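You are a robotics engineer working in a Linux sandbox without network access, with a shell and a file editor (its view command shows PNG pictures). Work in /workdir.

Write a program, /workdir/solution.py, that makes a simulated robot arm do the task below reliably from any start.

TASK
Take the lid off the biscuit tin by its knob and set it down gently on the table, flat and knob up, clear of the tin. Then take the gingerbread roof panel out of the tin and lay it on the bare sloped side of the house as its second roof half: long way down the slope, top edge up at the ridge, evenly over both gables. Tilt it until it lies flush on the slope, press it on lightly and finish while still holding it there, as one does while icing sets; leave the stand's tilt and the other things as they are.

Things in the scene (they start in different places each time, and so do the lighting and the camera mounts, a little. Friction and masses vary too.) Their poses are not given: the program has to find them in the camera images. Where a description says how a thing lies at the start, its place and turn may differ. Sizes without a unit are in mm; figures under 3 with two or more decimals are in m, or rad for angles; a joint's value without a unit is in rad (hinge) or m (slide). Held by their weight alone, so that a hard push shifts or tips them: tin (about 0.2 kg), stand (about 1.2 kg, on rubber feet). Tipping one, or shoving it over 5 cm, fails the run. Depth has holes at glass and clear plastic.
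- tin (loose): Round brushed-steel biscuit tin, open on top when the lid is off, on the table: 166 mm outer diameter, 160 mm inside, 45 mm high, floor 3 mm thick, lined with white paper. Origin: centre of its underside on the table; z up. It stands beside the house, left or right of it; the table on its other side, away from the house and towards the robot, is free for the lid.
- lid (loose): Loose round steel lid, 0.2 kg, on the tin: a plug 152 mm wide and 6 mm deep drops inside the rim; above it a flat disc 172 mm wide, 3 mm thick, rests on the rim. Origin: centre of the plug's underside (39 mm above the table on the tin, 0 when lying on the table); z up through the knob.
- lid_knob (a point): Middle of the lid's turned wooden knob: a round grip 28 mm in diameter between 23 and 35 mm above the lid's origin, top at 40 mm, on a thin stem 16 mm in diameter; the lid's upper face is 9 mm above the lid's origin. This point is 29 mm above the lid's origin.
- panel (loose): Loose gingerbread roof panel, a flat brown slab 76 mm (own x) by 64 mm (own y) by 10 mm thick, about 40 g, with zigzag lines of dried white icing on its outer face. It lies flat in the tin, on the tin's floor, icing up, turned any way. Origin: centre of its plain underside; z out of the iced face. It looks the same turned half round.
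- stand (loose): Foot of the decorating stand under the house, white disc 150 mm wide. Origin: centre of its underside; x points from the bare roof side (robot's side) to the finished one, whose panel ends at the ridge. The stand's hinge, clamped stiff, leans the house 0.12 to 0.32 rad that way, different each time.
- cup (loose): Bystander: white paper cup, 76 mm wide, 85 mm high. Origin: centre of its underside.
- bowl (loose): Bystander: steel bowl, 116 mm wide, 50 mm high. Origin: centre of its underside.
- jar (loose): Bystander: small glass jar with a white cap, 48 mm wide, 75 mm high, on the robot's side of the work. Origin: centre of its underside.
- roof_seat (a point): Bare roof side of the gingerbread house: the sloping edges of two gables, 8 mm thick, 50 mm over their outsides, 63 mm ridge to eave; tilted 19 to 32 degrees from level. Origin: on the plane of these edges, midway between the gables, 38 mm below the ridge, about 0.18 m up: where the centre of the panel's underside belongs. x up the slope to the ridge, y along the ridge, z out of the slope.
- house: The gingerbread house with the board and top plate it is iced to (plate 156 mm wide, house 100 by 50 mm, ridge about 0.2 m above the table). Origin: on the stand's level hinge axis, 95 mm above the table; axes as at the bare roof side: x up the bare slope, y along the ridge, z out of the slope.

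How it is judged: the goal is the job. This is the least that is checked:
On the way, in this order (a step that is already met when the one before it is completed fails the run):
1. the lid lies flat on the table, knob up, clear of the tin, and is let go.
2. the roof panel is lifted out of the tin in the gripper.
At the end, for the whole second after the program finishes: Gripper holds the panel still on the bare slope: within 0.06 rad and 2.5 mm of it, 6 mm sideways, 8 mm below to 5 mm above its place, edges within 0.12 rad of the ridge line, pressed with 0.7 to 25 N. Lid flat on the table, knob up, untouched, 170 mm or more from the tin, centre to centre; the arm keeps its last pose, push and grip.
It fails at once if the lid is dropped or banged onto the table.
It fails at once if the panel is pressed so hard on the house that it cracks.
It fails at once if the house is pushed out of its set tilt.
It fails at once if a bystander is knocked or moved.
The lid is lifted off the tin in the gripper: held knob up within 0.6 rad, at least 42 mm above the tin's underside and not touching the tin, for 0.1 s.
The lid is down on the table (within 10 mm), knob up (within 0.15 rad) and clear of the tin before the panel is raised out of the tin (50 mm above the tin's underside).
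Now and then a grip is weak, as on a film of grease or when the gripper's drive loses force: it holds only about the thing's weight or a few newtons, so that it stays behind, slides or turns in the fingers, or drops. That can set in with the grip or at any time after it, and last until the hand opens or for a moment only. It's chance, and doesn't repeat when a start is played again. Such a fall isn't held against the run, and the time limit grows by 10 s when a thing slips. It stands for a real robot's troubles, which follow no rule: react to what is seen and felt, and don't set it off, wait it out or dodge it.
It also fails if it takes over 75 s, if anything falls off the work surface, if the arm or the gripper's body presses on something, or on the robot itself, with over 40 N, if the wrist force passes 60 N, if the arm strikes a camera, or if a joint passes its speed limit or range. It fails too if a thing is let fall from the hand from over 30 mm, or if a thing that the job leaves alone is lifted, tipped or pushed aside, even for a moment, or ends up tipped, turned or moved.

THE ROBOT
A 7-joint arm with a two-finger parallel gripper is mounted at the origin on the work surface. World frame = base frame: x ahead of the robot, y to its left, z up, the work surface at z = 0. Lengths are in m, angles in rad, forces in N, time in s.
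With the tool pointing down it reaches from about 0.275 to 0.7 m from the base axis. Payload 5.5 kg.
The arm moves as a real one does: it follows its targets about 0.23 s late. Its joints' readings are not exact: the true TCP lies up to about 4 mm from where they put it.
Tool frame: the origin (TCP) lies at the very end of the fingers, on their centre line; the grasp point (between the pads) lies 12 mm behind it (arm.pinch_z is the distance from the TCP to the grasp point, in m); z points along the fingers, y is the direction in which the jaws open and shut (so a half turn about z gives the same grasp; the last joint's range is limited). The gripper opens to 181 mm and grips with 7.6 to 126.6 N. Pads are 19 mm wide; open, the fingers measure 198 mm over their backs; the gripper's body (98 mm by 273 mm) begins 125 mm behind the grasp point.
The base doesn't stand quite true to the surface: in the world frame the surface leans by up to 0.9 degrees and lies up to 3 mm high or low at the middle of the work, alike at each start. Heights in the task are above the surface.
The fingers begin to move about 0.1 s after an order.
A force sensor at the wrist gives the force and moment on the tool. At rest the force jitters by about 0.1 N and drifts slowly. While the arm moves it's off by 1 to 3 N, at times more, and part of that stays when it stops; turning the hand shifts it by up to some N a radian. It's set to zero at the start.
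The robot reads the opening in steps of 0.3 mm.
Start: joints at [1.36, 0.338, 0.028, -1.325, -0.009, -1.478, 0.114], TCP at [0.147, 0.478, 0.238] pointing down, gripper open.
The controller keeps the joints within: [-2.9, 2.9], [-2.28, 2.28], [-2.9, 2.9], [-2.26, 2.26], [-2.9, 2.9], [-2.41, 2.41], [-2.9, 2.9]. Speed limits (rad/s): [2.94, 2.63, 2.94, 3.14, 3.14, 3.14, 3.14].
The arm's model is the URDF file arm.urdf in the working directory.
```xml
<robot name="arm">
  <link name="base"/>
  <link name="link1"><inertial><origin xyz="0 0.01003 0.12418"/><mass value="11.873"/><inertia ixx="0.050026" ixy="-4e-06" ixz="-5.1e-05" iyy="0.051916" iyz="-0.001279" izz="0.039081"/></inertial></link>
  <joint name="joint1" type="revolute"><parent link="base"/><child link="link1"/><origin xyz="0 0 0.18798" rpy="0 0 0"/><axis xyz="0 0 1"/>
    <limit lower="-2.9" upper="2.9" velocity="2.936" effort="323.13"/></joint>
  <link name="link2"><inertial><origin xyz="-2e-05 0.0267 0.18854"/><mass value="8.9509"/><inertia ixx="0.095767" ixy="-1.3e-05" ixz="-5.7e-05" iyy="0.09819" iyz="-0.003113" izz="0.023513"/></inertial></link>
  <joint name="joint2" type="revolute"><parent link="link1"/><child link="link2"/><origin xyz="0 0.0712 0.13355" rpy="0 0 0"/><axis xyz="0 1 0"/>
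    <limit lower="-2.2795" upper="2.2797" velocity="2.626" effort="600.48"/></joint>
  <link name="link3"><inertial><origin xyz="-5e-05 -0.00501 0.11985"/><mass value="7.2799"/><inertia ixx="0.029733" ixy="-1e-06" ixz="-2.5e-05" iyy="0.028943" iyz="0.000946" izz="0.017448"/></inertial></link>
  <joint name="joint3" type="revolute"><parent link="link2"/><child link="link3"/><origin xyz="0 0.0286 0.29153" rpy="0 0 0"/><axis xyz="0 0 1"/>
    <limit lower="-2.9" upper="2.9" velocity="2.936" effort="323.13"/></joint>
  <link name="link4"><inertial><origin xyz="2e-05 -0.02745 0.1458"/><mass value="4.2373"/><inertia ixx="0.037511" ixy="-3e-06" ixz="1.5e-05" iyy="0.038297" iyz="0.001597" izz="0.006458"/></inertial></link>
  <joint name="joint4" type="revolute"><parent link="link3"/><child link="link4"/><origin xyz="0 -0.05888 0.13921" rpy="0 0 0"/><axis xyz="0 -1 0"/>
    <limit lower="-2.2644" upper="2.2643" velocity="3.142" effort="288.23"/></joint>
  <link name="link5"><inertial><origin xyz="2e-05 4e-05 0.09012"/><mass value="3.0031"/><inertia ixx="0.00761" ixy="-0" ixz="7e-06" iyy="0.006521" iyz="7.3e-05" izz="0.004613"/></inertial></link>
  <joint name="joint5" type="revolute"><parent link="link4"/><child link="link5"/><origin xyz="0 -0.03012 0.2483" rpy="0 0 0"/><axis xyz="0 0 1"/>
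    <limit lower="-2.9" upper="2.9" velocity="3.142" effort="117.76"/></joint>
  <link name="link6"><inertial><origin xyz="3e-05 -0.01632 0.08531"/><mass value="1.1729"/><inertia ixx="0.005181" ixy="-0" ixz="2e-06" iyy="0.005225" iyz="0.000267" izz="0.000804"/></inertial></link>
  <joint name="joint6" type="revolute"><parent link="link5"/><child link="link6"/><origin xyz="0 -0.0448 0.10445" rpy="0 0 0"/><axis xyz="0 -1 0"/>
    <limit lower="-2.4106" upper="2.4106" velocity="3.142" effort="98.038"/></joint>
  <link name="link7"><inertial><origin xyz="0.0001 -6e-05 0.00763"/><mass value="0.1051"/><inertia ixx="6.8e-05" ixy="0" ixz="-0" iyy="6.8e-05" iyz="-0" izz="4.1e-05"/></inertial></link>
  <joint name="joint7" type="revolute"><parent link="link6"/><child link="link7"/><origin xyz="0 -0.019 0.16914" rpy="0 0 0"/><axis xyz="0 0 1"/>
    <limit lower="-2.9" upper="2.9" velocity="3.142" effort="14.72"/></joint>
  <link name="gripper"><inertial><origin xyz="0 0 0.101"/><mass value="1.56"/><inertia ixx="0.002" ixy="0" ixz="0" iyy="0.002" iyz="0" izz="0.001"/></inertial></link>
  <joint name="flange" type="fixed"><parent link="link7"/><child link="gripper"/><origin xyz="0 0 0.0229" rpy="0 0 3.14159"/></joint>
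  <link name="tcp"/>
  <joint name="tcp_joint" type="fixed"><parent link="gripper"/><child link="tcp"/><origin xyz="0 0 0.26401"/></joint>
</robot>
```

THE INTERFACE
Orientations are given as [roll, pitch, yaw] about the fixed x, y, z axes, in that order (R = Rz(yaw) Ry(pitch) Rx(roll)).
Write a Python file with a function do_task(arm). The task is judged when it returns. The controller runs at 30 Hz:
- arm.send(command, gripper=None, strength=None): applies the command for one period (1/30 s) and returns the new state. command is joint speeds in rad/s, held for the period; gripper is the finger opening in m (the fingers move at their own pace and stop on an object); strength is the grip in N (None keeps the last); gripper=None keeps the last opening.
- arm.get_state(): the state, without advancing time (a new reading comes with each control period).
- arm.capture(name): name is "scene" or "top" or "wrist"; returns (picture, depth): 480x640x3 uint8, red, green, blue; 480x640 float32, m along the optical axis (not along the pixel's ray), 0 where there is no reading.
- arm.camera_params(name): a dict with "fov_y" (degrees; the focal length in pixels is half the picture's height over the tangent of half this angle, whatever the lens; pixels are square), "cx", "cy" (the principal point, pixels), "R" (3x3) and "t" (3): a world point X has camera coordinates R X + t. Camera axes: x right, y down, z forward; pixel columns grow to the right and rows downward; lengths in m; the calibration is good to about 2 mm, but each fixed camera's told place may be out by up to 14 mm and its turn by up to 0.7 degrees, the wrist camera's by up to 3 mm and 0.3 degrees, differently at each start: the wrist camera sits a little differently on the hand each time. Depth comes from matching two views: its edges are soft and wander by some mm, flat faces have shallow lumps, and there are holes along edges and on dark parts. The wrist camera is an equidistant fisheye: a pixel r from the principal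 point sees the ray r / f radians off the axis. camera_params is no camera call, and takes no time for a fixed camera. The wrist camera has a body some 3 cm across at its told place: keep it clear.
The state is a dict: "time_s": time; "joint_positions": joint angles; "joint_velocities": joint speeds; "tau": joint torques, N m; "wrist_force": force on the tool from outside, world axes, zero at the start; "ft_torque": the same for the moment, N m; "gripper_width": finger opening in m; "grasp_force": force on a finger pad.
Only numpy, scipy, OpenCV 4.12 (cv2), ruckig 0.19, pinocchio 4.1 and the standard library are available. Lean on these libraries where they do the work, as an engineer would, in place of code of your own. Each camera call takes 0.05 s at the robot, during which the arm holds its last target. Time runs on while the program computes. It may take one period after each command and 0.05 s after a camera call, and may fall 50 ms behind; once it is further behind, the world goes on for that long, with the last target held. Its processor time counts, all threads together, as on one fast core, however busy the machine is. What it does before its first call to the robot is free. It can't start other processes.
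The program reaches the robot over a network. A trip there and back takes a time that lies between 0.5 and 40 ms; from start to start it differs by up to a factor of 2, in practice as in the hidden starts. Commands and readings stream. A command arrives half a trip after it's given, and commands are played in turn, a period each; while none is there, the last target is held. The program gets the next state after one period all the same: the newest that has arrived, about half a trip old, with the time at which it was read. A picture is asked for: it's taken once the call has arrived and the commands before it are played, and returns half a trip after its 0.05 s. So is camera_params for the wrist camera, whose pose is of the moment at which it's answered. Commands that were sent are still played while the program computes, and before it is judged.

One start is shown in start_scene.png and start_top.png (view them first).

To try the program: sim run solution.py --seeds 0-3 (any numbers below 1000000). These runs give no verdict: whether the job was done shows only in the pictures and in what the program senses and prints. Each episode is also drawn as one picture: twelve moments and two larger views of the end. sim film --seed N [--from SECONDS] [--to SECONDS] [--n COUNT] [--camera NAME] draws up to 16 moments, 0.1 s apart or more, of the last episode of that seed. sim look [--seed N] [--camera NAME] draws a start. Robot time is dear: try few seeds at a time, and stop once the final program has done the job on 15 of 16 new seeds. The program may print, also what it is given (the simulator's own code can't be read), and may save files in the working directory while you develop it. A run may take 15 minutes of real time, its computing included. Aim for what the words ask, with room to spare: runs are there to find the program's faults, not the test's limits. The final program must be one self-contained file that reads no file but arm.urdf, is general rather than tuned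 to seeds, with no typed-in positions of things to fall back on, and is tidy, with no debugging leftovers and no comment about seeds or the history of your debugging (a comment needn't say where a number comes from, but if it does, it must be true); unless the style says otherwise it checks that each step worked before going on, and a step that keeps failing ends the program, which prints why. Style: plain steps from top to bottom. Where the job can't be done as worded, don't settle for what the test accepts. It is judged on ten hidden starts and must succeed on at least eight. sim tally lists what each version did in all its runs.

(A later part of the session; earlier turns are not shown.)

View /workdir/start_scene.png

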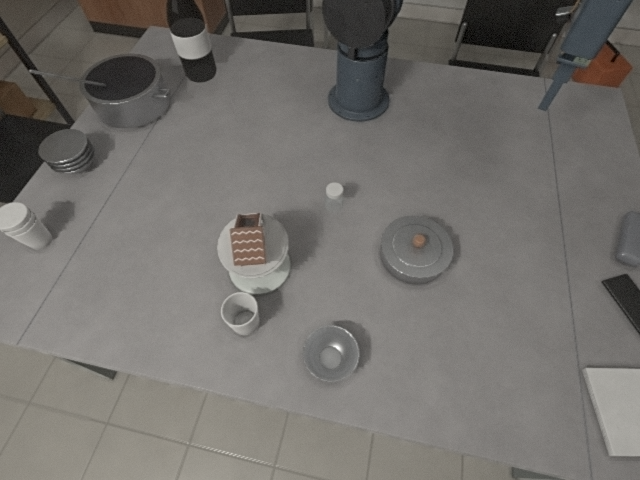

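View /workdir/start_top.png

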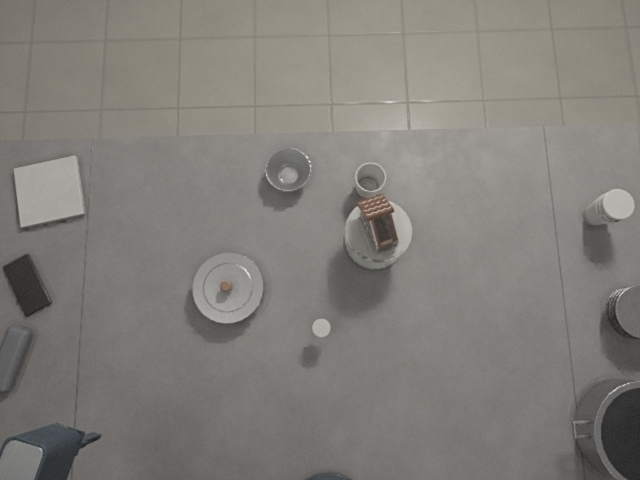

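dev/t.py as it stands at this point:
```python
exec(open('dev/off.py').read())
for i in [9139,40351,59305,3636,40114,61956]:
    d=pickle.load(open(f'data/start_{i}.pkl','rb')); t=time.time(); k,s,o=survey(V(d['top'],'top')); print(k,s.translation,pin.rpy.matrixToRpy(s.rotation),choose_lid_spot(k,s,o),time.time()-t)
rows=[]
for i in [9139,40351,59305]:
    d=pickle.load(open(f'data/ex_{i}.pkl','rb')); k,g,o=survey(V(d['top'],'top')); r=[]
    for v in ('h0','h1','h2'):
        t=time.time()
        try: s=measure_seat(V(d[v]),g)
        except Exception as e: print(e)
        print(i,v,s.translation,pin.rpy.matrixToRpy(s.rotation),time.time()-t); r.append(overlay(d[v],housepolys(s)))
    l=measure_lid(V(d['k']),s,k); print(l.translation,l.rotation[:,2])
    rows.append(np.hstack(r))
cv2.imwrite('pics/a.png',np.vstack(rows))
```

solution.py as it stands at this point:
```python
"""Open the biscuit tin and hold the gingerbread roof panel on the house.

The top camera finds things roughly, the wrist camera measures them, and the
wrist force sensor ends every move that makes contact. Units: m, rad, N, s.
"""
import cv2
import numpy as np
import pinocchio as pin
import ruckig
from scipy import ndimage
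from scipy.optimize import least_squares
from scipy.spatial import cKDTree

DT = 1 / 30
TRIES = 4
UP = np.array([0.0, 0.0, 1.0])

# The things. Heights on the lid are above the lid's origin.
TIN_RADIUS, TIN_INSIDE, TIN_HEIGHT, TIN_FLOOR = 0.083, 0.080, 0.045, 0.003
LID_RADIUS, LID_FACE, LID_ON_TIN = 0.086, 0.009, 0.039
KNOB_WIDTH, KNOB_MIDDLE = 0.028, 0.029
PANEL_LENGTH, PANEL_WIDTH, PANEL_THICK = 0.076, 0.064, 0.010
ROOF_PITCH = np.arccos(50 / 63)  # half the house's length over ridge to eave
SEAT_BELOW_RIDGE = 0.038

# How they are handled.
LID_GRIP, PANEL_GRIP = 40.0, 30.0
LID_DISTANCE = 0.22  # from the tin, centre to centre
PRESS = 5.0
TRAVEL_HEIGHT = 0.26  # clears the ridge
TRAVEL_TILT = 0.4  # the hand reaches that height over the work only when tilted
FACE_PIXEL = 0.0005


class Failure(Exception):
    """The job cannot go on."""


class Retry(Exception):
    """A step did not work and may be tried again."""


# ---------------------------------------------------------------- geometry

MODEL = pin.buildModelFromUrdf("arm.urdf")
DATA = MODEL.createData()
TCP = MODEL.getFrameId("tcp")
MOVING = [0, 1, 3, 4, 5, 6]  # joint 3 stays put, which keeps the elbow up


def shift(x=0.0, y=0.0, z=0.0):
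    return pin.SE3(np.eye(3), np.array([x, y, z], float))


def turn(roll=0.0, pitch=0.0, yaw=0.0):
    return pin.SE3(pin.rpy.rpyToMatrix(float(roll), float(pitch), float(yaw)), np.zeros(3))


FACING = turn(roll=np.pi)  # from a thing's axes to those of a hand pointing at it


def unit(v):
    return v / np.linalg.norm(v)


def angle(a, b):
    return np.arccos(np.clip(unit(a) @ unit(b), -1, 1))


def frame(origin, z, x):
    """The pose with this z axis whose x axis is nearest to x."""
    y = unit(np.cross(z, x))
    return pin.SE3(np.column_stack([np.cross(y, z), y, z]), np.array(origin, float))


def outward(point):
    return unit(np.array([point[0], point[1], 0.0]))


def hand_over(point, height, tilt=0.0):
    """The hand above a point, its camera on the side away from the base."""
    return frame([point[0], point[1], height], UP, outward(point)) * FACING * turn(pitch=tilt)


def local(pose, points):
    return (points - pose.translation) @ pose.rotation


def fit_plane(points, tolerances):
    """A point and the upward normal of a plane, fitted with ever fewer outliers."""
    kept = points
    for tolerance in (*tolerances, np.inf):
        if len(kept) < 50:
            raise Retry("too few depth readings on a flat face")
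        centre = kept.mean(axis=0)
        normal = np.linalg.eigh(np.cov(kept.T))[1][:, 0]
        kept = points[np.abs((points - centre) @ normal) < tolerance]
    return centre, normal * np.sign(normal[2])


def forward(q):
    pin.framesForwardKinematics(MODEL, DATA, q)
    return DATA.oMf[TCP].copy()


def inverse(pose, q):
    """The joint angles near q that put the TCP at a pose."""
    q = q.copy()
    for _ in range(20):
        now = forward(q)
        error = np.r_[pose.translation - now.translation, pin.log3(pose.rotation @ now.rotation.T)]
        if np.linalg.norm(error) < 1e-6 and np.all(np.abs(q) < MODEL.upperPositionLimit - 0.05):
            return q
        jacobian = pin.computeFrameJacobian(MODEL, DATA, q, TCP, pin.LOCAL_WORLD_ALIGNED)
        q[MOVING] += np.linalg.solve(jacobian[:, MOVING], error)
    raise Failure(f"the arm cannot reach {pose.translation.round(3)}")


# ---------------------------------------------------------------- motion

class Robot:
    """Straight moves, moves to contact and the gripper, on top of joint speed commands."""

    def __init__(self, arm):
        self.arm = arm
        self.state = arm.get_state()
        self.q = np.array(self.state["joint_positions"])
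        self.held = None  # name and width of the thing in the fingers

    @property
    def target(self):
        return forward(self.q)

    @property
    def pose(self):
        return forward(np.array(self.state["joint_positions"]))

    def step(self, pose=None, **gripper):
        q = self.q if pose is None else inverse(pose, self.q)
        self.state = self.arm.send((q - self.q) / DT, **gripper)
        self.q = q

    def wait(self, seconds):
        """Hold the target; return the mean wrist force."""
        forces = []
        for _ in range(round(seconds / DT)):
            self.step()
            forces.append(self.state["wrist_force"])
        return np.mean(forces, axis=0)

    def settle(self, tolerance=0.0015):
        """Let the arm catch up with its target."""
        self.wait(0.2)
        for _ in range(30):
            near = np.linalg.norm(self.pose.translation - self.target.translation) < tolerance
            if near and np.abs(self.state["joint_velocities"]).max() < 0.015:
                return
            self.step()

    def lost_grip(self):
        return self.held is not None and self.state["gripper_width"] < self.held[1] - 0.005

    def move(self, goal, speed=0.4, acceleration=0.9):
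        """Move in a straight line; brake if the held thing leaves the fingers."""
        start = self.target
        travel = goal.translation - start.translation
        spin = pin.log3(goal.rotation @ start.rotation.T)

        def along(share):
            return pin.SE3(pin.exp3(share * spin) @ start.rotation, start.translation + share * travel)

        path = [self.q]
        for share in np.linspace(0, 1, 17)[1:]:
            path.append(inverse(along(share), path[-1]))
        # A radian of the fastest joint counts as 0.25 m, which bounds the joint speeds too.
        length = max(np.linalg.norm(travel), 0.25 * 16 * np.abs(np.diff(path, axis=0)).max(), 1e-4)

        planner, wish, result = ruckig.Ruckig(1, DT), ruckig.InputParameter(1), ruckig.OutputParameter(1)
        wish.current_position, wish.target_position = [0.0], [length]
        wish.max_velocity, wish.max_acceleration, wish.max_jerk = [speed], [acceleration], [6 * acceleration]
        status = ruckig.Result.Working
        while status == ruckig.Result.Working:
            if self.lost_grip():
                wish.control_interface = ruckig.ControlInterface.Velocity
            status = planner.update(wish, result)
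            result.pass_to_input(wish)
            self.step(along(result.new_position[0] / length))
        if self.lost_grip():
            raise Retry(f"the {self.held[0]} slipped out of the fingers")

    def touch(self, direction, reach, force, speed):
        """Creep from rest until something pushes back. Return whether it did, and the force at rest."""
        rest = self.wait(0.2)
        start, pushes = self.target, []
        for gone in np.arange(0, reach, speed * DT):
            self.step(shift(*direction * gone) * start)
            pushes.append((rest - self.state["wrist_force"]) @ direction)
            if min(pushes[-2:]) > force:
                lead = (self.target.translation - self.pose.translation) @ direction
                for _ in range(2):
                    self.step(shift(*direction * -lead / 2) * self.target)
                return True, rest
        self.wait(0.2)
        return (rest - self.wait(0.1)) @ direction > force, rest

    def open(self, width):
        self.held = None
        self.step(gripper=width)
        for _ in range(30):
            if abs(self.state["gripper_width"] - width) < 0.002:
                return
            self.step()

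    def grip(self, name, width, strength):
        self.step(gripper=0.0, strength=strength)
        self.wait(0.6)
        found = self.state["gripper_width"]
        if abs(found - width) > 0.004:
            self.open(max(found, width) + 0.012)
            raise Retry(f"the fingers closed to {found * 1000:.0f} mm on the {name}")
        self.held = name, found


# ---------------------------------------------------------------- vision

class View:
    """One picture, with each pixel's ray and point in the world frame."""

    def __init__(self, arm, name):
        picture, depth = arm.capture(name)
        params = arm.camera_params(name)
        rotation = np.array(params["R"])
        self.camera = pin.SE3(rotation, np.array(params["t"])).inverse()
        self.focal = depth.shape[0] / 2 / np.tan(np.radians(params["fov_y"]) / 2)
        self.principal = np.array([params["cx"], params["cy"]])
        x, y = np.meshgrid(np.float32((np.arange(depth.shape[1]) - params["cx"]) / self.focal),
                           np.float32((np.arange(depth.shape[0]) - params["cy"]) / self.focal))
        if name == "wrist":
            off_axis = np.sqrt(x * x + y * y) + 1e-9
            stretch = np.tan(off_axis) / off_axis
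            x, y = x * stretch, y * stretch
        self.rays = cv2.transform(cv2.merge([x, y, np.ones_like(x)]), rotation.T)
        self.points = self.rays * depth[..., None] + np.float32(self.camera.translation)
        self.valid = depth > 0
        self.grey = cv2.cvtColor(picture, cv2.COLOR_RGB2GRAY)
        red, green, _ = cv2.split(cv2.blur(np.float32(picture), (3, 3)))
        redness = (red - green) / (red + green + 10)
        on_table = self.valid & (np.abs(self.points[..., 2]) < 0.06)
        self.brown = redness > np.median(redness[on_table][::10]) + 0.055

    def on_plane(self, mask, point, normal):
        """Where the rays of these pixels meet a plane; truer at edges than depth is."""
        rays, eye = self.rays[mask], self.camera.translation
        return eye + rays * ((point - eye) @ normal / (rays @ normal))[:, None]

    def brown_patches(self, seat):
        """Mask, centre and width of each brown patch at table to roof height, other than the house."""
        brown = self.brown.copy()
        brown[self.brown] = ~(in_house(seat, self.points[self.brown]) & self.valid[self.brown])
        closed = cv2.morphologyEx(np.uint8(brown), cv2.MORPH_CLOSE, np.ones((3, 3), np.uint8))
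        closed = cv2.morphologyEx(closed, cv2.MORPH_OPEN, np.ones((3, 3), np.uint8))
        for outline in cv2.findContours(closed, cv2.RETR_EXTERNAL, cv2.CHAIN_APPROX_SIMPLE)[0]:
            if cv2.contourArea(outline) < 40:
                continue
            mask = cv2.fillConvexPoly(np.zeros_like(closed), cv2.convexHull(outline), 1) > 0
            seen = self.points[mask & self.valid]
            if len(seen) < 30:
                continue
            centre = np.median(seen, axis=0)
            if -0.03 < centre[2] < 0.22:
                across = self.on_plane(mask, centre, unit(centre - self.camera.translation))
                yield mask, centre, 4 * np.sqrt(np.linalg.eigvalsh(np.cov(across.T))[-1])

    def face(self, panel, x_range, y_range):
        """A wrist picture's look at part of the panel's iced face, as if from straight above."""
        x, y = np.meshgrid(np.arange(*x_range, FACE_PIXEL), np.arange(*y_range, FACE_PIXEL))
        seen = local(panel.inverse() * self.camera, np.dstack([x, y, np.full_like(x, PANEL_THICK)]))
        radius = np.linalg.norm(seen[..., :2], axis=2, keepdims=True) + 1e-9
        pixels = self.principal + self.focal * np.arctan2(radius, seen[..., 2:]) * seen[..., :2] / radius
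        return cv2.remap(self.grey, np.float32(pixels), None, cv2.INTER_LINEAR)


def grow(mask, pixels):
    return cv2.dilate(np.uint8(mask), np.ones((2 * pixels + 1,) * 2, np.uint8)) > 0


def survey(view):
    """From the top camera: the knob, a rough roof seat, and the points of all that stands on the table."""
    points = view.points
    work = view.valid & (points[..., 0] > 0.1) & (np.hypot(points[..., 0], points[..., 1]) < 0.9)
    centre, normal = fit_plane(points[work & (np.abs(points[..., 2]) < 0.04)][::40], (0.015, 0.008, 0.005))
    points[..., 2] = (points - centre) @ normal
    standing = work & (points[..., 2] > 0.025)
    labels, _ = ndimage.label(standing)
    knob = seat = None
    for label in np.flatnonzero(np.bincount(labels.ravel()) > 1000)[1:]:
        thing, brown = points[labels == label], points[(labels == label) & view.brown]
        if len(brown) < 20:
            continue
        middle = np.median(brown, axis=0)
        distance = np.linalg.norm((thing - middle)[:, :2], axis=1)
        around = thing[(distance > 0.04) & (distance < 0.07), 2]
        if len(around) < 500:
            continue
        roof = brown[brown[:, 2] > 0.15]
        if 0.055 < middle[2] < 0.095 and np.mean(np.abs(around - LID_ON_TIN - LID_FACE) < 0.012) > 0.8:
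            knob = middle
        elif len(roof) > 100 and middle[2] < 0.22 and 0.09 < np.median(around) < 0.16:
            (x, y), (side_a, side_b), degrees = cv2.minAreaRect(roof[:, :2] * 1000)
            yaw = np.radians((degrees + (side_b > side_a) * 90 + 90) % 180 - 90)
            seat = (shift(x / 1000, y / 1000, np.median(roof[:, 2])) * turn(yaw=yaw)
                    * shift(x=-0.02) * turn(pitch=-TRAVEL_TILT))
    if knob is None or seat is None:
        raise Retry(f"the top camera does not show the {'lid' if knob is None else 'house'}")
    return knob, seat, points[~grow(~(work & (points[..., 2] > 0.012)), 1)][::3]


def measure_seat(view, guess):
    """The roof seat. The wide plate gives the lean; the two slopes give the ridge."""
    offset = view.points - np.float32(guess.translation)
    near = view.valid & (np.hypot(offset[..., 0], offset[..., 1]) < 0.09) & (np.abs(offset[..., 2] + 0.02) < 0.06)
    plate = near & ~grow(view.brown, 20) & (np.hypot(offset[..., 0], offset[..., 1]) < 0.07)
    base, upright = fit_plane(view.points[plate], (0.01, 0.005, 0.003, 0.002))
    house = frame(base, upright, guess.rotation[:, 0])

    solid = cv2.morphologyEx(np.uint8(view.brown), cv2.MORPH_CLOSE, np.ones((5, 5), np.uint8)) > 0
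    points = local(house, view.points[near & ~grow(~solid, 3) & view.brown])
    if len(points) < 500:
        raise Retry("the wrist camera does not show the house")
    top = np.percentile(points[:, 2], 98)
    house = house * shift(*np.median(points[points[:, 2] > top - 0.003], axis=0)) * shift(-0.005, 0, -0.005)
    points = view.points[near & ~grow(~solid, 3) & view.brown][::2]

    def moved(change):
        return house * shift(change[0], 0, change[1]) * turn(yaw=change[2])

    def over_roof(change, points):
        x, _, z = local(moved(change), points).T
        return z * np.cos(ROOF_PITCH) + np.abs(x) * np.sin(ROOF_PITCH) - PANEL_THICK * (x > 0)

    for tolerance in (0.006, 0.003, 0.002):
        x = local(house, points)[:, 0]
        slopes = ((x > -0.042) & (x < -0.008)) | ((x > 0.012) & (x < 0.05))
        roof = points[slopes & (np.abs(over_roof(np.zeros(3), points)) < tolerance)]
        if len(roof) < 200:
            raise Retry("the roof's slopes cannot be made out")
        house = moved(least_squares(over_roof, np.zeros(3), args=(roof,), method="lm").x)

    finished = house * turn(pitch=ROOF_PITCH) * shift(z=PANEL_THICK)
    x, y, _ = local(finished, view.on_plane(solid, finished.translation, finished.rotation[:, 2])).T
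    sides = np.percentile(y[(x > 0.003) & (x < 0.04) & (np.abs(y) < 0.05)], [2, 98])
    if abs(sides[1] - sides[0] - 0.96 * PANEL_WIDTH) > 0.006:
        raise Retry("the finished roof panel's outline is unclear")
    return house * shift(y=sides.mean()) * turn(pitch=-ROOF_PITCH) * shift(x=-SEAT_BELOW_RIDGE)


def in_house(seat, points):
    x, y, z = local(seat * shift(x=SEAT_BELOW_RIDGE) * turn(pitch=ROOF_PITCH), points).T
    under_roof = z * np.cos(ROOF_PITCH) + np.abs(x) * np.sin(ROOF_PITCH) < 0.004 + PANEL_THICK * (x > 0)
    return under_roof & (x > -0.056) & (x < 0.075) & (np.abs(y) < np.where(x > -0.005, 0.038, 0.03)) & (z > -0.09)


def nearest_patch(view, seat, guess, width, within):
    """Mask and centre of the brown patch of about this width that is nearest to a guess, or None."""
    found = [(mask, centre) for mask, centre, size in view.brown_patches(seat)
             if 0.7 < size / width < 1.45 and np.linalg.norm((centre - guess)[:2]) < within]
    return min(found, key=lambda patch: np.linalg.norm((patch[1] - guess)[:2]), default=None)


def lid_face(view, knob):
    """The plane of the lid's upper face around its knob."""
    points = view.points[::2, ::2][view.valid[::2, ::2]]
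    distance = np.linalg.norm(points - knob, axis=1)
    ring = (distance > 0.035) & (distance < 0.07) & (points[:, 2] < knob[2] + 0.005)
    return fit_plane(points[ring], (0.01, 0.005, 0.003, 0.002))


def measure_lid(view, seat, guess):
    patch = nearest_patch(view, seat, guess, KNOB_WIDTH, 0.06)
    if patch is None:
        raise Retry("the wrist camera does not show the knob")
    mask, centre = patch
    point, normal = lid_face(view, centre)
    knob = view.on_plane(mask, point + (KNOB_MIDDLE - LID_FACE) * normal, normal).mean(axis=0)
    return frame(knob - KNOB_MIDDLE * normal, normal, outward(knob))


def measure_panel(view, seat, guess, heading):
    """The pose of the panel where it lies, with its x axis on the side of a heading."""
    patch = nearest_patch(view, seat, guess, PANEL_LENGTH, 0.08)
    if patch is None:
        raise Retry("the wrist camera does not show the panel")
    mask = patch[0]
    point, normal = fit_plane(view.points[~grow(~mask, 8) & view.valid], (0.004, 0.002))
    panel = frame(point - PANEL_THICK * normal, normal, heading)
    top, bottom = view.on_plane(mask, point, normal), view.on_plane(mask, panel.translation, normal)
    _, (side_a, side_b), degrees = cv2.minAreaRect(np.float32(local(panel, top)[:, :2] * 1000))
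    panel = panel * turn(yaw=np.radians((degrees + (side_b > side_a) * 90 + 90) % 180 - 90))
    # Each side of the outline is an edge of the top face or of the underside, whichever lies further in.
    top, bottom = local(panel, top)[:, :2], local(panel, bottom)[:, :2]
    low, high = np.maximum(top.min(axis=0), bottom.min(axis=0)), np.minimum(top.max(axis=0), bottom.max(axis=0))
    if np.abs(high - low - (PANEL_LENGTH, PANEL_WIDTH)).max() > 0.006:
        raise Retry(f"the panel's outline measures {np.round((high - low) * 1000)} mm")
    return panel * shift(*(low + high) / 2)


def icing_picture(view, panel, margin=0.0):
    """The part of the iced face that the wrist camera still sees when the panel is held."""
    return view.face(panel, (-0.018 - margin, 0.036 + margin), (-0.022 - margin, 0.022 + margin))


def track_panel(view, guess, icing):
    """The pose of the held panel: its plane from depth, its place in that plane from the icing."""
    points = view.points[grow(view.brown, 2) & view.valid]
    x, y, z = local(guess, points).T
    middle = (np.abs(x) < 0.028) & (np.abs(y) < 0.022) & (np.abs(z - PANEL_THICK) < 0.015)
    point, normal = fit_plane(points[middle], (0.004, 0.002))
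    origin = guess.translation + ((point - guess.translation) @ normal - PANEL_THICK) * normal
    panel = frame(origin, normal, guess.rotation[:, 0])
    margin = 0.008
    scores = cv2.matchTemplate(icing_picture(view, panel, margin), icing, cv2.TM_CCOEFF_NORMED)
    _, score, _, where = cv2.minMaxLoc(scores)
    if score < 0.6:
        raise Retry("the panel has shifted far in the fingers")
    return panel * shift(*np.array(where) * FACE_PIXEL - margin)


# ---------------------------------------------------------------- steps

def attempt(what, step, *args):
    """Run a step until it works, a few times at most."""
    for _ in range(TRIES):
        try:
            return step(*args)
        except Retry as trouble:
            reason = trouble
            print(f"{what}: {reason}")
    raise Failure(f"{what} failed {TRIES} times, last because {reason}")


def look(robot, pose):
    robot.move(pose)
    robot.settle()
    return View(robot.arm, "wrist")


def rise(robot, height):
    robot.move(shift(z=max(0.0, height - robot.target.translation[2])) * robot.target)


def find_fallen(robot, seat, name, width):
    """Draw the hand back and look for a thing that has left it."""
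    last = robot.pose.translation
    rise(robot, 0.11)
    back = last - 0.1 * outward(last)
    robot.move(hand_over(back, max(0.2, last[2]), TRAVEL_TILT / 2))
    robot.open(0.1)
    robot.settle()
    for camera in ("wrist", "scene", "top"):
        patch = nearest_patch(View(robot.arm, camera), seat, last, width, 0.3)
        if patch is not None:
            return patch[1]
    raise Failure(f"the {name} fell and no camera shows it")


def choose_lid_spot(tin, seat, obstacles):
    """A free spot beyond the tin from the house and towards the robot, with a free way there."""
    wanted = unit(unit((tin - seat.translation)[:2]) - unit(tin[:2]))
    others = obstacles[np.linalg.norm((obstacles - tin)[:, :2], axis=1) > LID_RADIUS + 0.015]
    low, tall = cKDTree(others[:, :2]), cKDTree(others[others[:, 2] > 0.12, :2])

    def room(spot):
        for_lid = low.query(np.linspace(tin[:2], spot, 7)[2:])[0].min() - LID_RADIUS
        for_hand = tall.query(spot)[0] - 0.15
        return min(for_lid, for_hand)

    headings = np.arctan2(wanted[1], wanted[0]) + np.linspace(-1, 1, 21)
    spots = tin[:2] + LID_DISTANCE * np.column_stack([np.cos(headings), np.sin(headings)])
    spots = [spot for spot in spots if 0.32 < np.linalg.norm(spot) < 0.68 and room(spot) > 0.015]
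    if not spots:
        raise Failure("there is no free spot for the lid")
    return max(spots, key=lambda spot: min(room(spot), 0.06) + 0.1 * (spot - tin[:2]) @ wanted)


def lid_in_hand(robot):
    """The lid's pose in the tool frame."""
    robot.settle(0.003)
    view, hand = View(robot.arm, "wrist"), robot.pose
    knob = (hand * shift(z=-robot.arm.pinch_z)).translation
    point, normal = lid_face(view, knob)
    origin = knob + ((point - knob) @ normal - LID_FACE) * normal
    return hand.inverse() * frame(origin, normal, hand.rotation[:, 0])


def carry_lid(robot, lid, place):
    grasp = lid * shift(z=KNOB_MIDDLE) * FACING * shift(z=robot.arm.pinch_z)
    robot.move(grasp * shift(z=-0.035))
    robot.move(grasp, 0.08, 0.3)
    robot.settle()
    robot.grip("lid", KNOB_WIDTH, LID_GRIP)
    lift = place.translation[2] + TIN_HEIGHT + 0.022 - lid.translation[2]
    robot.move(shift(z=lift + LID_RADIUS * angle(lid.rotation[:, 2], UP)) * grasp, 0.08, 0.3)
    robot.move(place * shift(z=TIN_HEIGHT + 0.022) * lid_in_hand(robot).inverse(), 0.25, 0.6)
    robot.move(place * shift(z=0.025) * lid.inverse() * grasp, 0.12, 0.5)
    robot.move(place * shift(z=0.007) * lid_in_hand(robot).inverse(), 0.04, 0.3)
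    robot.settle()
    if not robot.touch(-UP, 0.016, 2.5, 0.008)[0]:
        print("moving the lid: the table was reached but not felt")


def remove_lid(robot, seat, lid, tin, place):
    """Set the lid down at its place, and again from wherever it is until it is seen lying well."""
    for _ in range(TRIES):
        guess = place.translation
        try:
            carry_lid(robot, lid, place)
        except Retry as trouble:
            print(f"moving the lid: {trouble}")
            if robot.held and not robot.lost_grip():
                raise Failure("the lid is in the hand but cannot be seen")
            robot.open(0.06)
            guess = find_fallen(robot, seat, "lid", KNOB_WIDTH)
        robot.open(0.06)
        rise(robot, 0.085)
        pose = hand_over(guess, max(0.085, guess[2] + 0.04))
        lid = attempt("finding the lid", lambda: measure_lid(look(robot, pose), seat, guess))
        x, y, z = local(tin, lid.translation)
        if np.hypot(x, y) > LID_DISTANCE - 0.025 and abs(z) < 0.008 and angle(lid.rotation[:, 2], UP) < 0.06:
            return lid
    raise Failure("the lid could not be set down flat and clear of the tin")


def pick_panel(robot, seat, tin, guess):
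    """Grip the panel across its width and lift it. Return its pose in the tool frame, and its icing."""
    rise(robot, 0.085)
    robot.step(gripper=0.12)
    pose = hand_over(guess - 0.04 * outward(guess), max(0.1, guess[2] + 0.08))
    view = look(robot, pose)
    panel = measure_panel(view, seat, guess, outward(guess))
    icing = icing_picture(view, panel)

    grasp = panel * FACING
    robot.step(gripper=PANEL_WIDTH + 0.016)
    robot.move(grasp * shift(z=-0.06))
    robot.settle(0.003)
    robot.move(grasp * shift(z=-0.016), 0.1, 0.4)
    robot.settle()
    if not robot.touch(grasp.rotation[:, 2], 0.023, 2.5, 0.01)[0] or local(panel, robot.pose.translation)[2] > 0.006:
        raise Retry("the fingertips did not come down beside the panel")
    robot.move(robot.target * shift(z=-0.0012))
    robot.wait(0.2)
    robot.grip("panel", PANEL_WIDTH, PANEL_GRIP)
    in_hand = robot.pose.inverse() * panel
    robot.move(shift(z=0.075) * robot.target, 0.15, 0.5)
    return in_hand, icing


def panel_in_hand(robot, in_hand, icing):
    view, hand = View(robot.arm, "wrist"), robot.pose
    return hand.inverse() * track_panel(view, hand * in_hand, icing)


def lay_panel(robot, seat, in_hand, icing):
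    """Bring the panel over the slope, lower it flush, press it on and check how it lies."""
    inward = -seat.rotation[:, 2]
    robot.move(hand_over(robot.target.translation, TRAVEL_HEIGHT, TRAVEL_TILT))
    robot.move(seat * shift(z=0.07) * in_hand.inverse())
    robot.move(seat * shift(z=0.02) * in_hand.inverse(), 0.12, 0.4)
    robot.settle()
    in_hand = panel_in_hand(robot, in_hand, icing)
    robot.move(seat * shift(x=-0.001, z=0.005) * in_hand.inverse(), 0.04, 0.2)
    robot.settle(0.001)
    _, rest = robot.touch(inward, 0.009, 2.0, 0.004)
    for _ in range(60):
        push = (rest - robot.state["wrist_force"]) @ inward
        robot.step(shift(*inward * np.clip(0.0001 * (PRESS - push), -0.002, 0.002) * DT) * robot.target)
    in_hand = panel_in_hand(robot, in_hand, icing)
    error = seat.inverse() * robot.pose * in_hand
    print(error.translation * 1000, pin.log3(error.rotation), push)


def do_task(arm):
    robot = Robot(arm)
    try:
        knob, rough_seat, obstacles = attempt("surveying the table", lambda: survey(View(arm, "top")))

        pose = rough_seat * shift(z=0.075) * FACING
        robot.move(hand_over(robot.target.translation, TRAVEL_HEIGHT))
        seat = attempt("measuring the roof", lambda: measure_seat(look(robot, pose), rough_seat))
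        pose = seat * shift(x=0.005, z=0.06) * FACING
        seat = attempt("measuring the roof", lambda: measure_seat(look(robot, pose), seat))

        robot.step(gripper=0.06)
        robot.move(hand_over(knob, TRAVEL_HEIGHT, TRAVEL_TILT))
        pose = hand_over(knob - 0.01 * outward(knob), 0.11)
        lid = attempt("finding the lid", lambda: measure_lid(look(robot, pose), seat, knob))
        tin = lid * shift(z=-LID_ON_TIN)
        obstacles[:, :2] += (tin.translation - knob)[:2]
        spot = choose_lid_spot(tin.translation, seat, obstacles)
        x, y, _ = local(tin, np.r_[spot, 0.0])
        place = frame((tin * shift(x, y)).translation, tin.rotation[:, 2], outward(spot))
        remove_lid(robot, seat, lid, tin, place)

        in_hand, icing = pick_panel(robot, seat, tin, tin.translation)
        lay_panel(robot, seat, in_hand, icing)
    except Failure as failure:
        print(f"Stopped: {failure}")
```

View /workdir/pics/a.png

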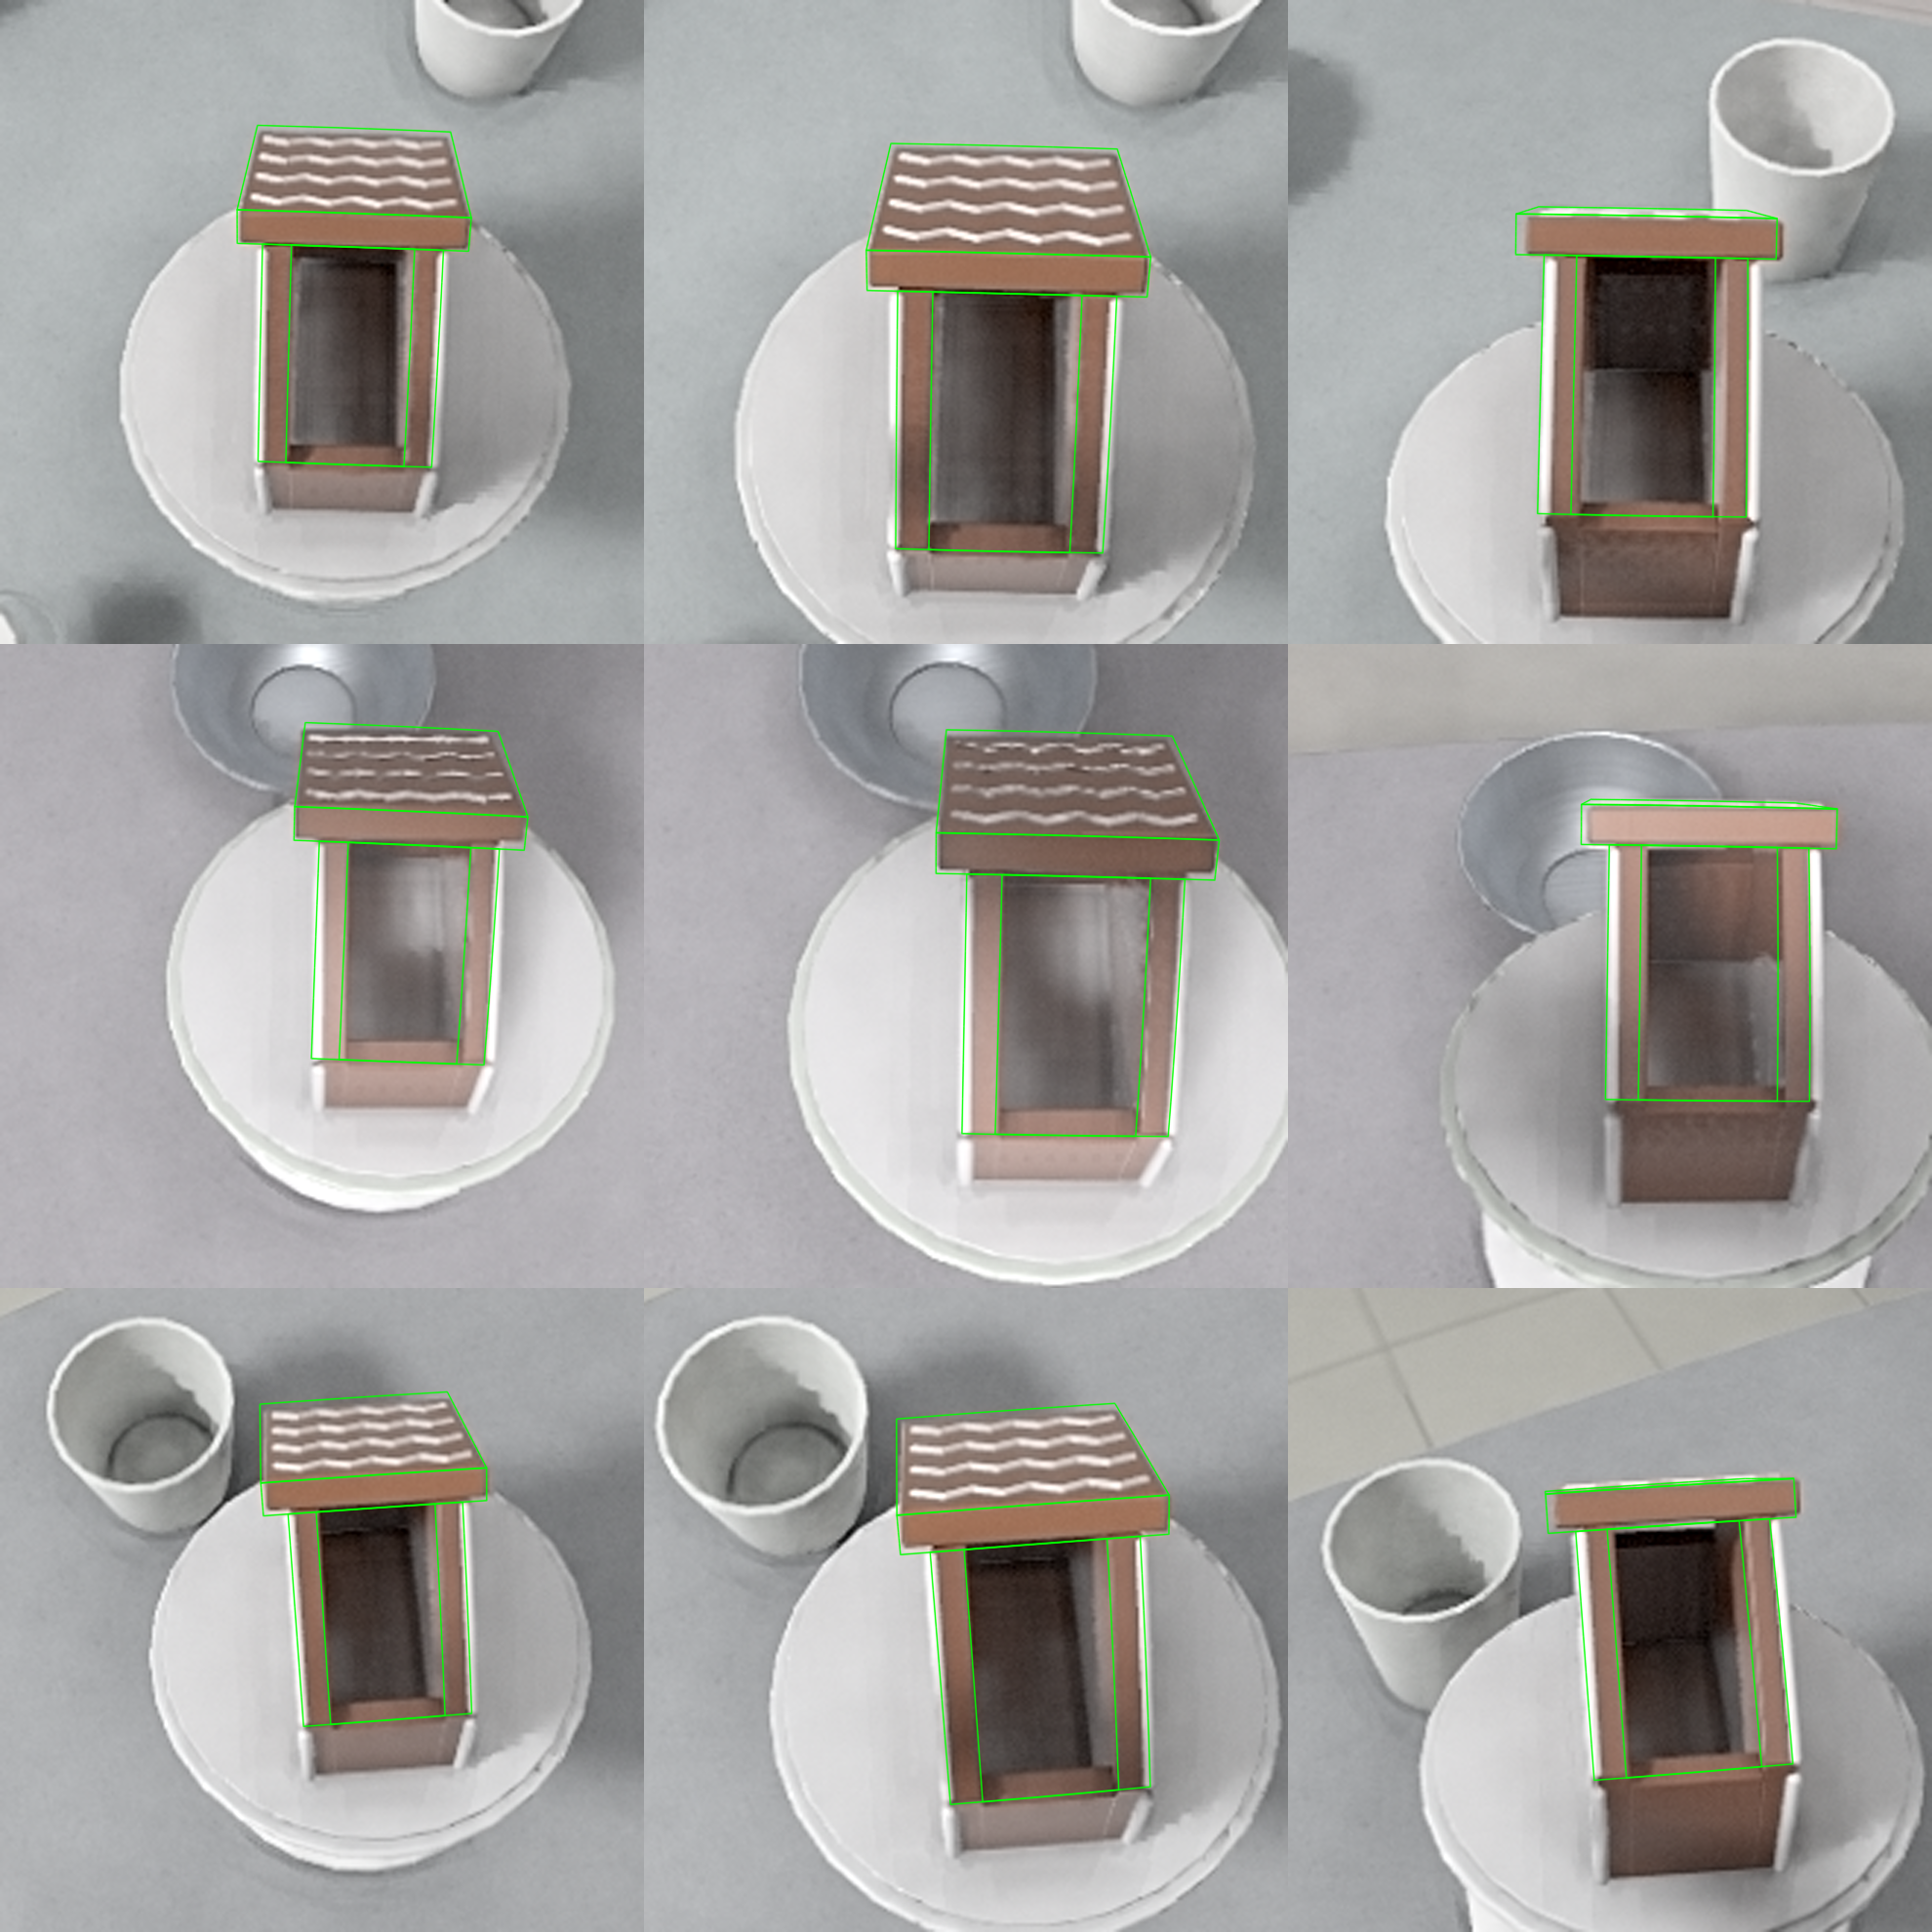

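```bash
cd /workdir; cat > dev/wrap.py <<'E'

# ---- dev logging
import pickle as _pk
_do=do_task
class _Log:
    def __init__(s,a): s.a=a; s.pinch_z=a.pinch_z; s.caps=[]; s.log=[]; s.ev=[]
    def get_state(s): return s.a.get_state()
    def send(s,c,**k):
        st=s.a.send(c,**k); s.log.append((np.array(c),st)); return st
    def capture(s,n):
        s.c=s.a.capture(n); return s.c
    def camera_params(s,n):
        p=s.a.camera_params(n); s.caps.append((*s.c,p,s.a.get_state(),n)); return p
def do_task(arm):
    L=_Log(arm); q0=arm.get_state()['joint_positions']; g=globals()
    def hook(name,f):
        def w(*a,**k):
            t=arm.get_state()['time_s']; r=f(*a,**k)
            L.ev.append((name,t,arm.get_state()['time_s'],len(L.caps)-1,r.homogeneous if isinstance(r,pin.SE3) else None)); return r
        return w
    for n in ('measure_seat','measure_lid','measure_panel','track_panel','lid_in_hand'): g[n]=hook(n,g[n])
    for n in ('touch','grip'): setattr(Robot,n,hook(n,getattr(Robot,n)))
    import builtins
    g['print']=lambda *a: builtins.print('[%.1f]'%arm.get_state()['time_s'],*a)
    try:
        _do(L)
        for _ in range(30): L.send(np.zeros(7))
        View(L,'wrist'); View(L,'scene')
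    finally:
        i=int(abs(L.caps[0][2]['t'][0])*1e6); builtins.print('id',i)
        _pk.dump(dict(caps=L.caps,log=L.log,ev=L.ev,q0=q0),open('data/run_%d.pkl'%i,'wb'))
E
cat > dev/tr.py <<'E'
exec(open('dev/off.py').read())
np.set_printoptions(precision=2)
d=pickle.load(open(f'data/run_{sys.argv[1]}.pkl','rb'))
if len(sys.argv)==2:
    for n,a,b,c,T in d['ev']: print(n,'%.1f %.1f'%(a,b),c,*(() if T is None else (T[:3,3]*1000,np.array2string(pin.rpy.matrixToRpy(T[:3,:3]),precision=3))))
else:
    q=d['q0'].copy()
    for i,(c,s) in enumerate(d['log']):
        q+=c*DT
        if float(sys.argv[2])<s['time_s']<float(sys.argv[3]) and i%int(sys.argv[4])==0:
            A=forward(q);B=forward(s['joint_positions'])
            print('%.2f'%s['time_s'],A.translation*1000,B.translation*1000,(A.inverse()*B).translation*1000,A.rotation.T@s['wrist_force'],'%.1f %.1f'%(s['gripper_width']*1000,s['grasp_force']))
E
cat solution.py dev/wrap.py > dev/run.py; sim run dev/run.py --seeds 0-1; python3 dev/tr.py 9139;python3 dev/tr.py 40351
```

```text
seed 0: ran (38.57 s, 0.05 s of it while the program computed)
  peaks (forces smoothed over 0.04 s; joint_speed as a share of its limit): {'wrist_N': 23.29, 'joint_speed': 0.4}
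  printed:
    [36.2] [-0.21801369  0.00304752  0.18958113] [0.00093828 0.00412351 0.0005441 ] 14.594803787584066
    id 9139
seed 1: stopped at 31.45 s: the program stopped with an error, or used up its computing time (31.45 s)
  peaks (forces smoothed over 0.04 s; joint_speed as a share of its limit): {'wrist_N': 24.54, 'joint_speed': 0.42}
  printed:
    Traceback (most recent call last):
      File "/workdir/dev/run.py", line 633, in do_task
        _do(L)
        ~~~^^^
      File "/workdir/dev/run.py", line 605, in do_task
        lay_panel(robot, seat, in_hand, icing)
        ~~~~~~~~~^^^^^^^^^^^^^^^^^^^^^^^^^^^^^
      File "/workdir/dev/run.py", line 570, in lay_panel
        in_hand = panel_in_hand(robot, in_hand, icing)
      File "/workdir/dev/run.py", line 560, in panel_in_hand
        return hand.inverse() * track_panel(view, hand * in_hand, icing)
                                ~~~~~~~~~~~^^^^^^^^^^^^^^^^^^^^^^^^^^^^^
      File "/workdir/dev/run.py", line 625, in w
        t=arm.get_state()['time_s']; r=f(*a,**k)
                                       ~^^^^^^^^
      File "/workdir/dev/run.py", line 424, in track_panel
        raise Retry("the panel has shifted far in the fingers")
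    program.Retry: the panel has shifted far in the fingers
    id 40351
seed 0 drawn, picture: /workdir/pics/film_11_0.png
seed 1 drawn, picture: /workdir/pics/film_11_1.png
2 run
measure_seat 3.6 3.6 1 [ 586.25 -110.5   189.78] [-0.011 -0.434  0.183]
measure_seat 4.6 4.6 2 [ 585.75 -109.98  189.36] [-0.014 -0.442  0.185]
measure_lid 7.9 7.9 3 [613.83 233.94  39.53] [-0.006  0.006  0.364]
grip 9.5 10.1 3
lid_in_hand 10.9 11.2 4 [-0.05 -0.07 18.04] [-3.139 -0.002 -0.   ]
lid_in_hand 13.5 13.8 5 [-0.06 -0.02 18.28] [-3.141 -0.002 -0.   ]
touch 14.8 16.5 5
measure_lid 18.4 18.4 6 [502.75 424.93  -2.31] [-0.003  0.01   0.702]
measure_panel 20.2 20.2 7 [622.76 235.48   2.6 ] [-0.003 -0.004 -0.261]
touch 23.0 25.4 7
grip 25.8 26.4 7
track_panel 31.3 31.3 8 [ 578.25 -110.67  208.61] [-0.017 -0.445  0.186]
touch 32.3 34.1 8
track_panel 36.2 36.2 9 [ 585.48 -110.03  189.44] [-0.013 -0.438  0.185]
measure_seat 3.2 3.2 1 [681.03 184.1  182.65] [ 0.007 -0.462 -0.074]
measure_seat 4.4 4.4 2 [680.35 184.63 183.57] [-0.015 -0.475 -0.09 ]
measure_lid 7.8 7.8 3 [ 593.4  -256.29   46.16] [-0.009 -0.006 -0.407]
grip 9.5 10.1 3
lid_in_hand 10.9 11.2 4 [-0.08 -0.14 17.86] [-3.137 -0.003 -0.   ]
lid_in_hand 13.5 13.9 5 [-0.05 -0.17 18.06] [-3.136 -0.002 -0.   ]
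touch 14.8 16.2 5
measure_lid 18.0 18.0 6 [ 401.12 -356.53    8.77] [-0.005 -0.009 -0.726]
measure_panel 19.7 19.7 7 [ 589.18 -247.83    9.19] [-0.009  0.001  0.47 ]
touch 22.7 24.9 7
grip 25.3 26.0 7
```

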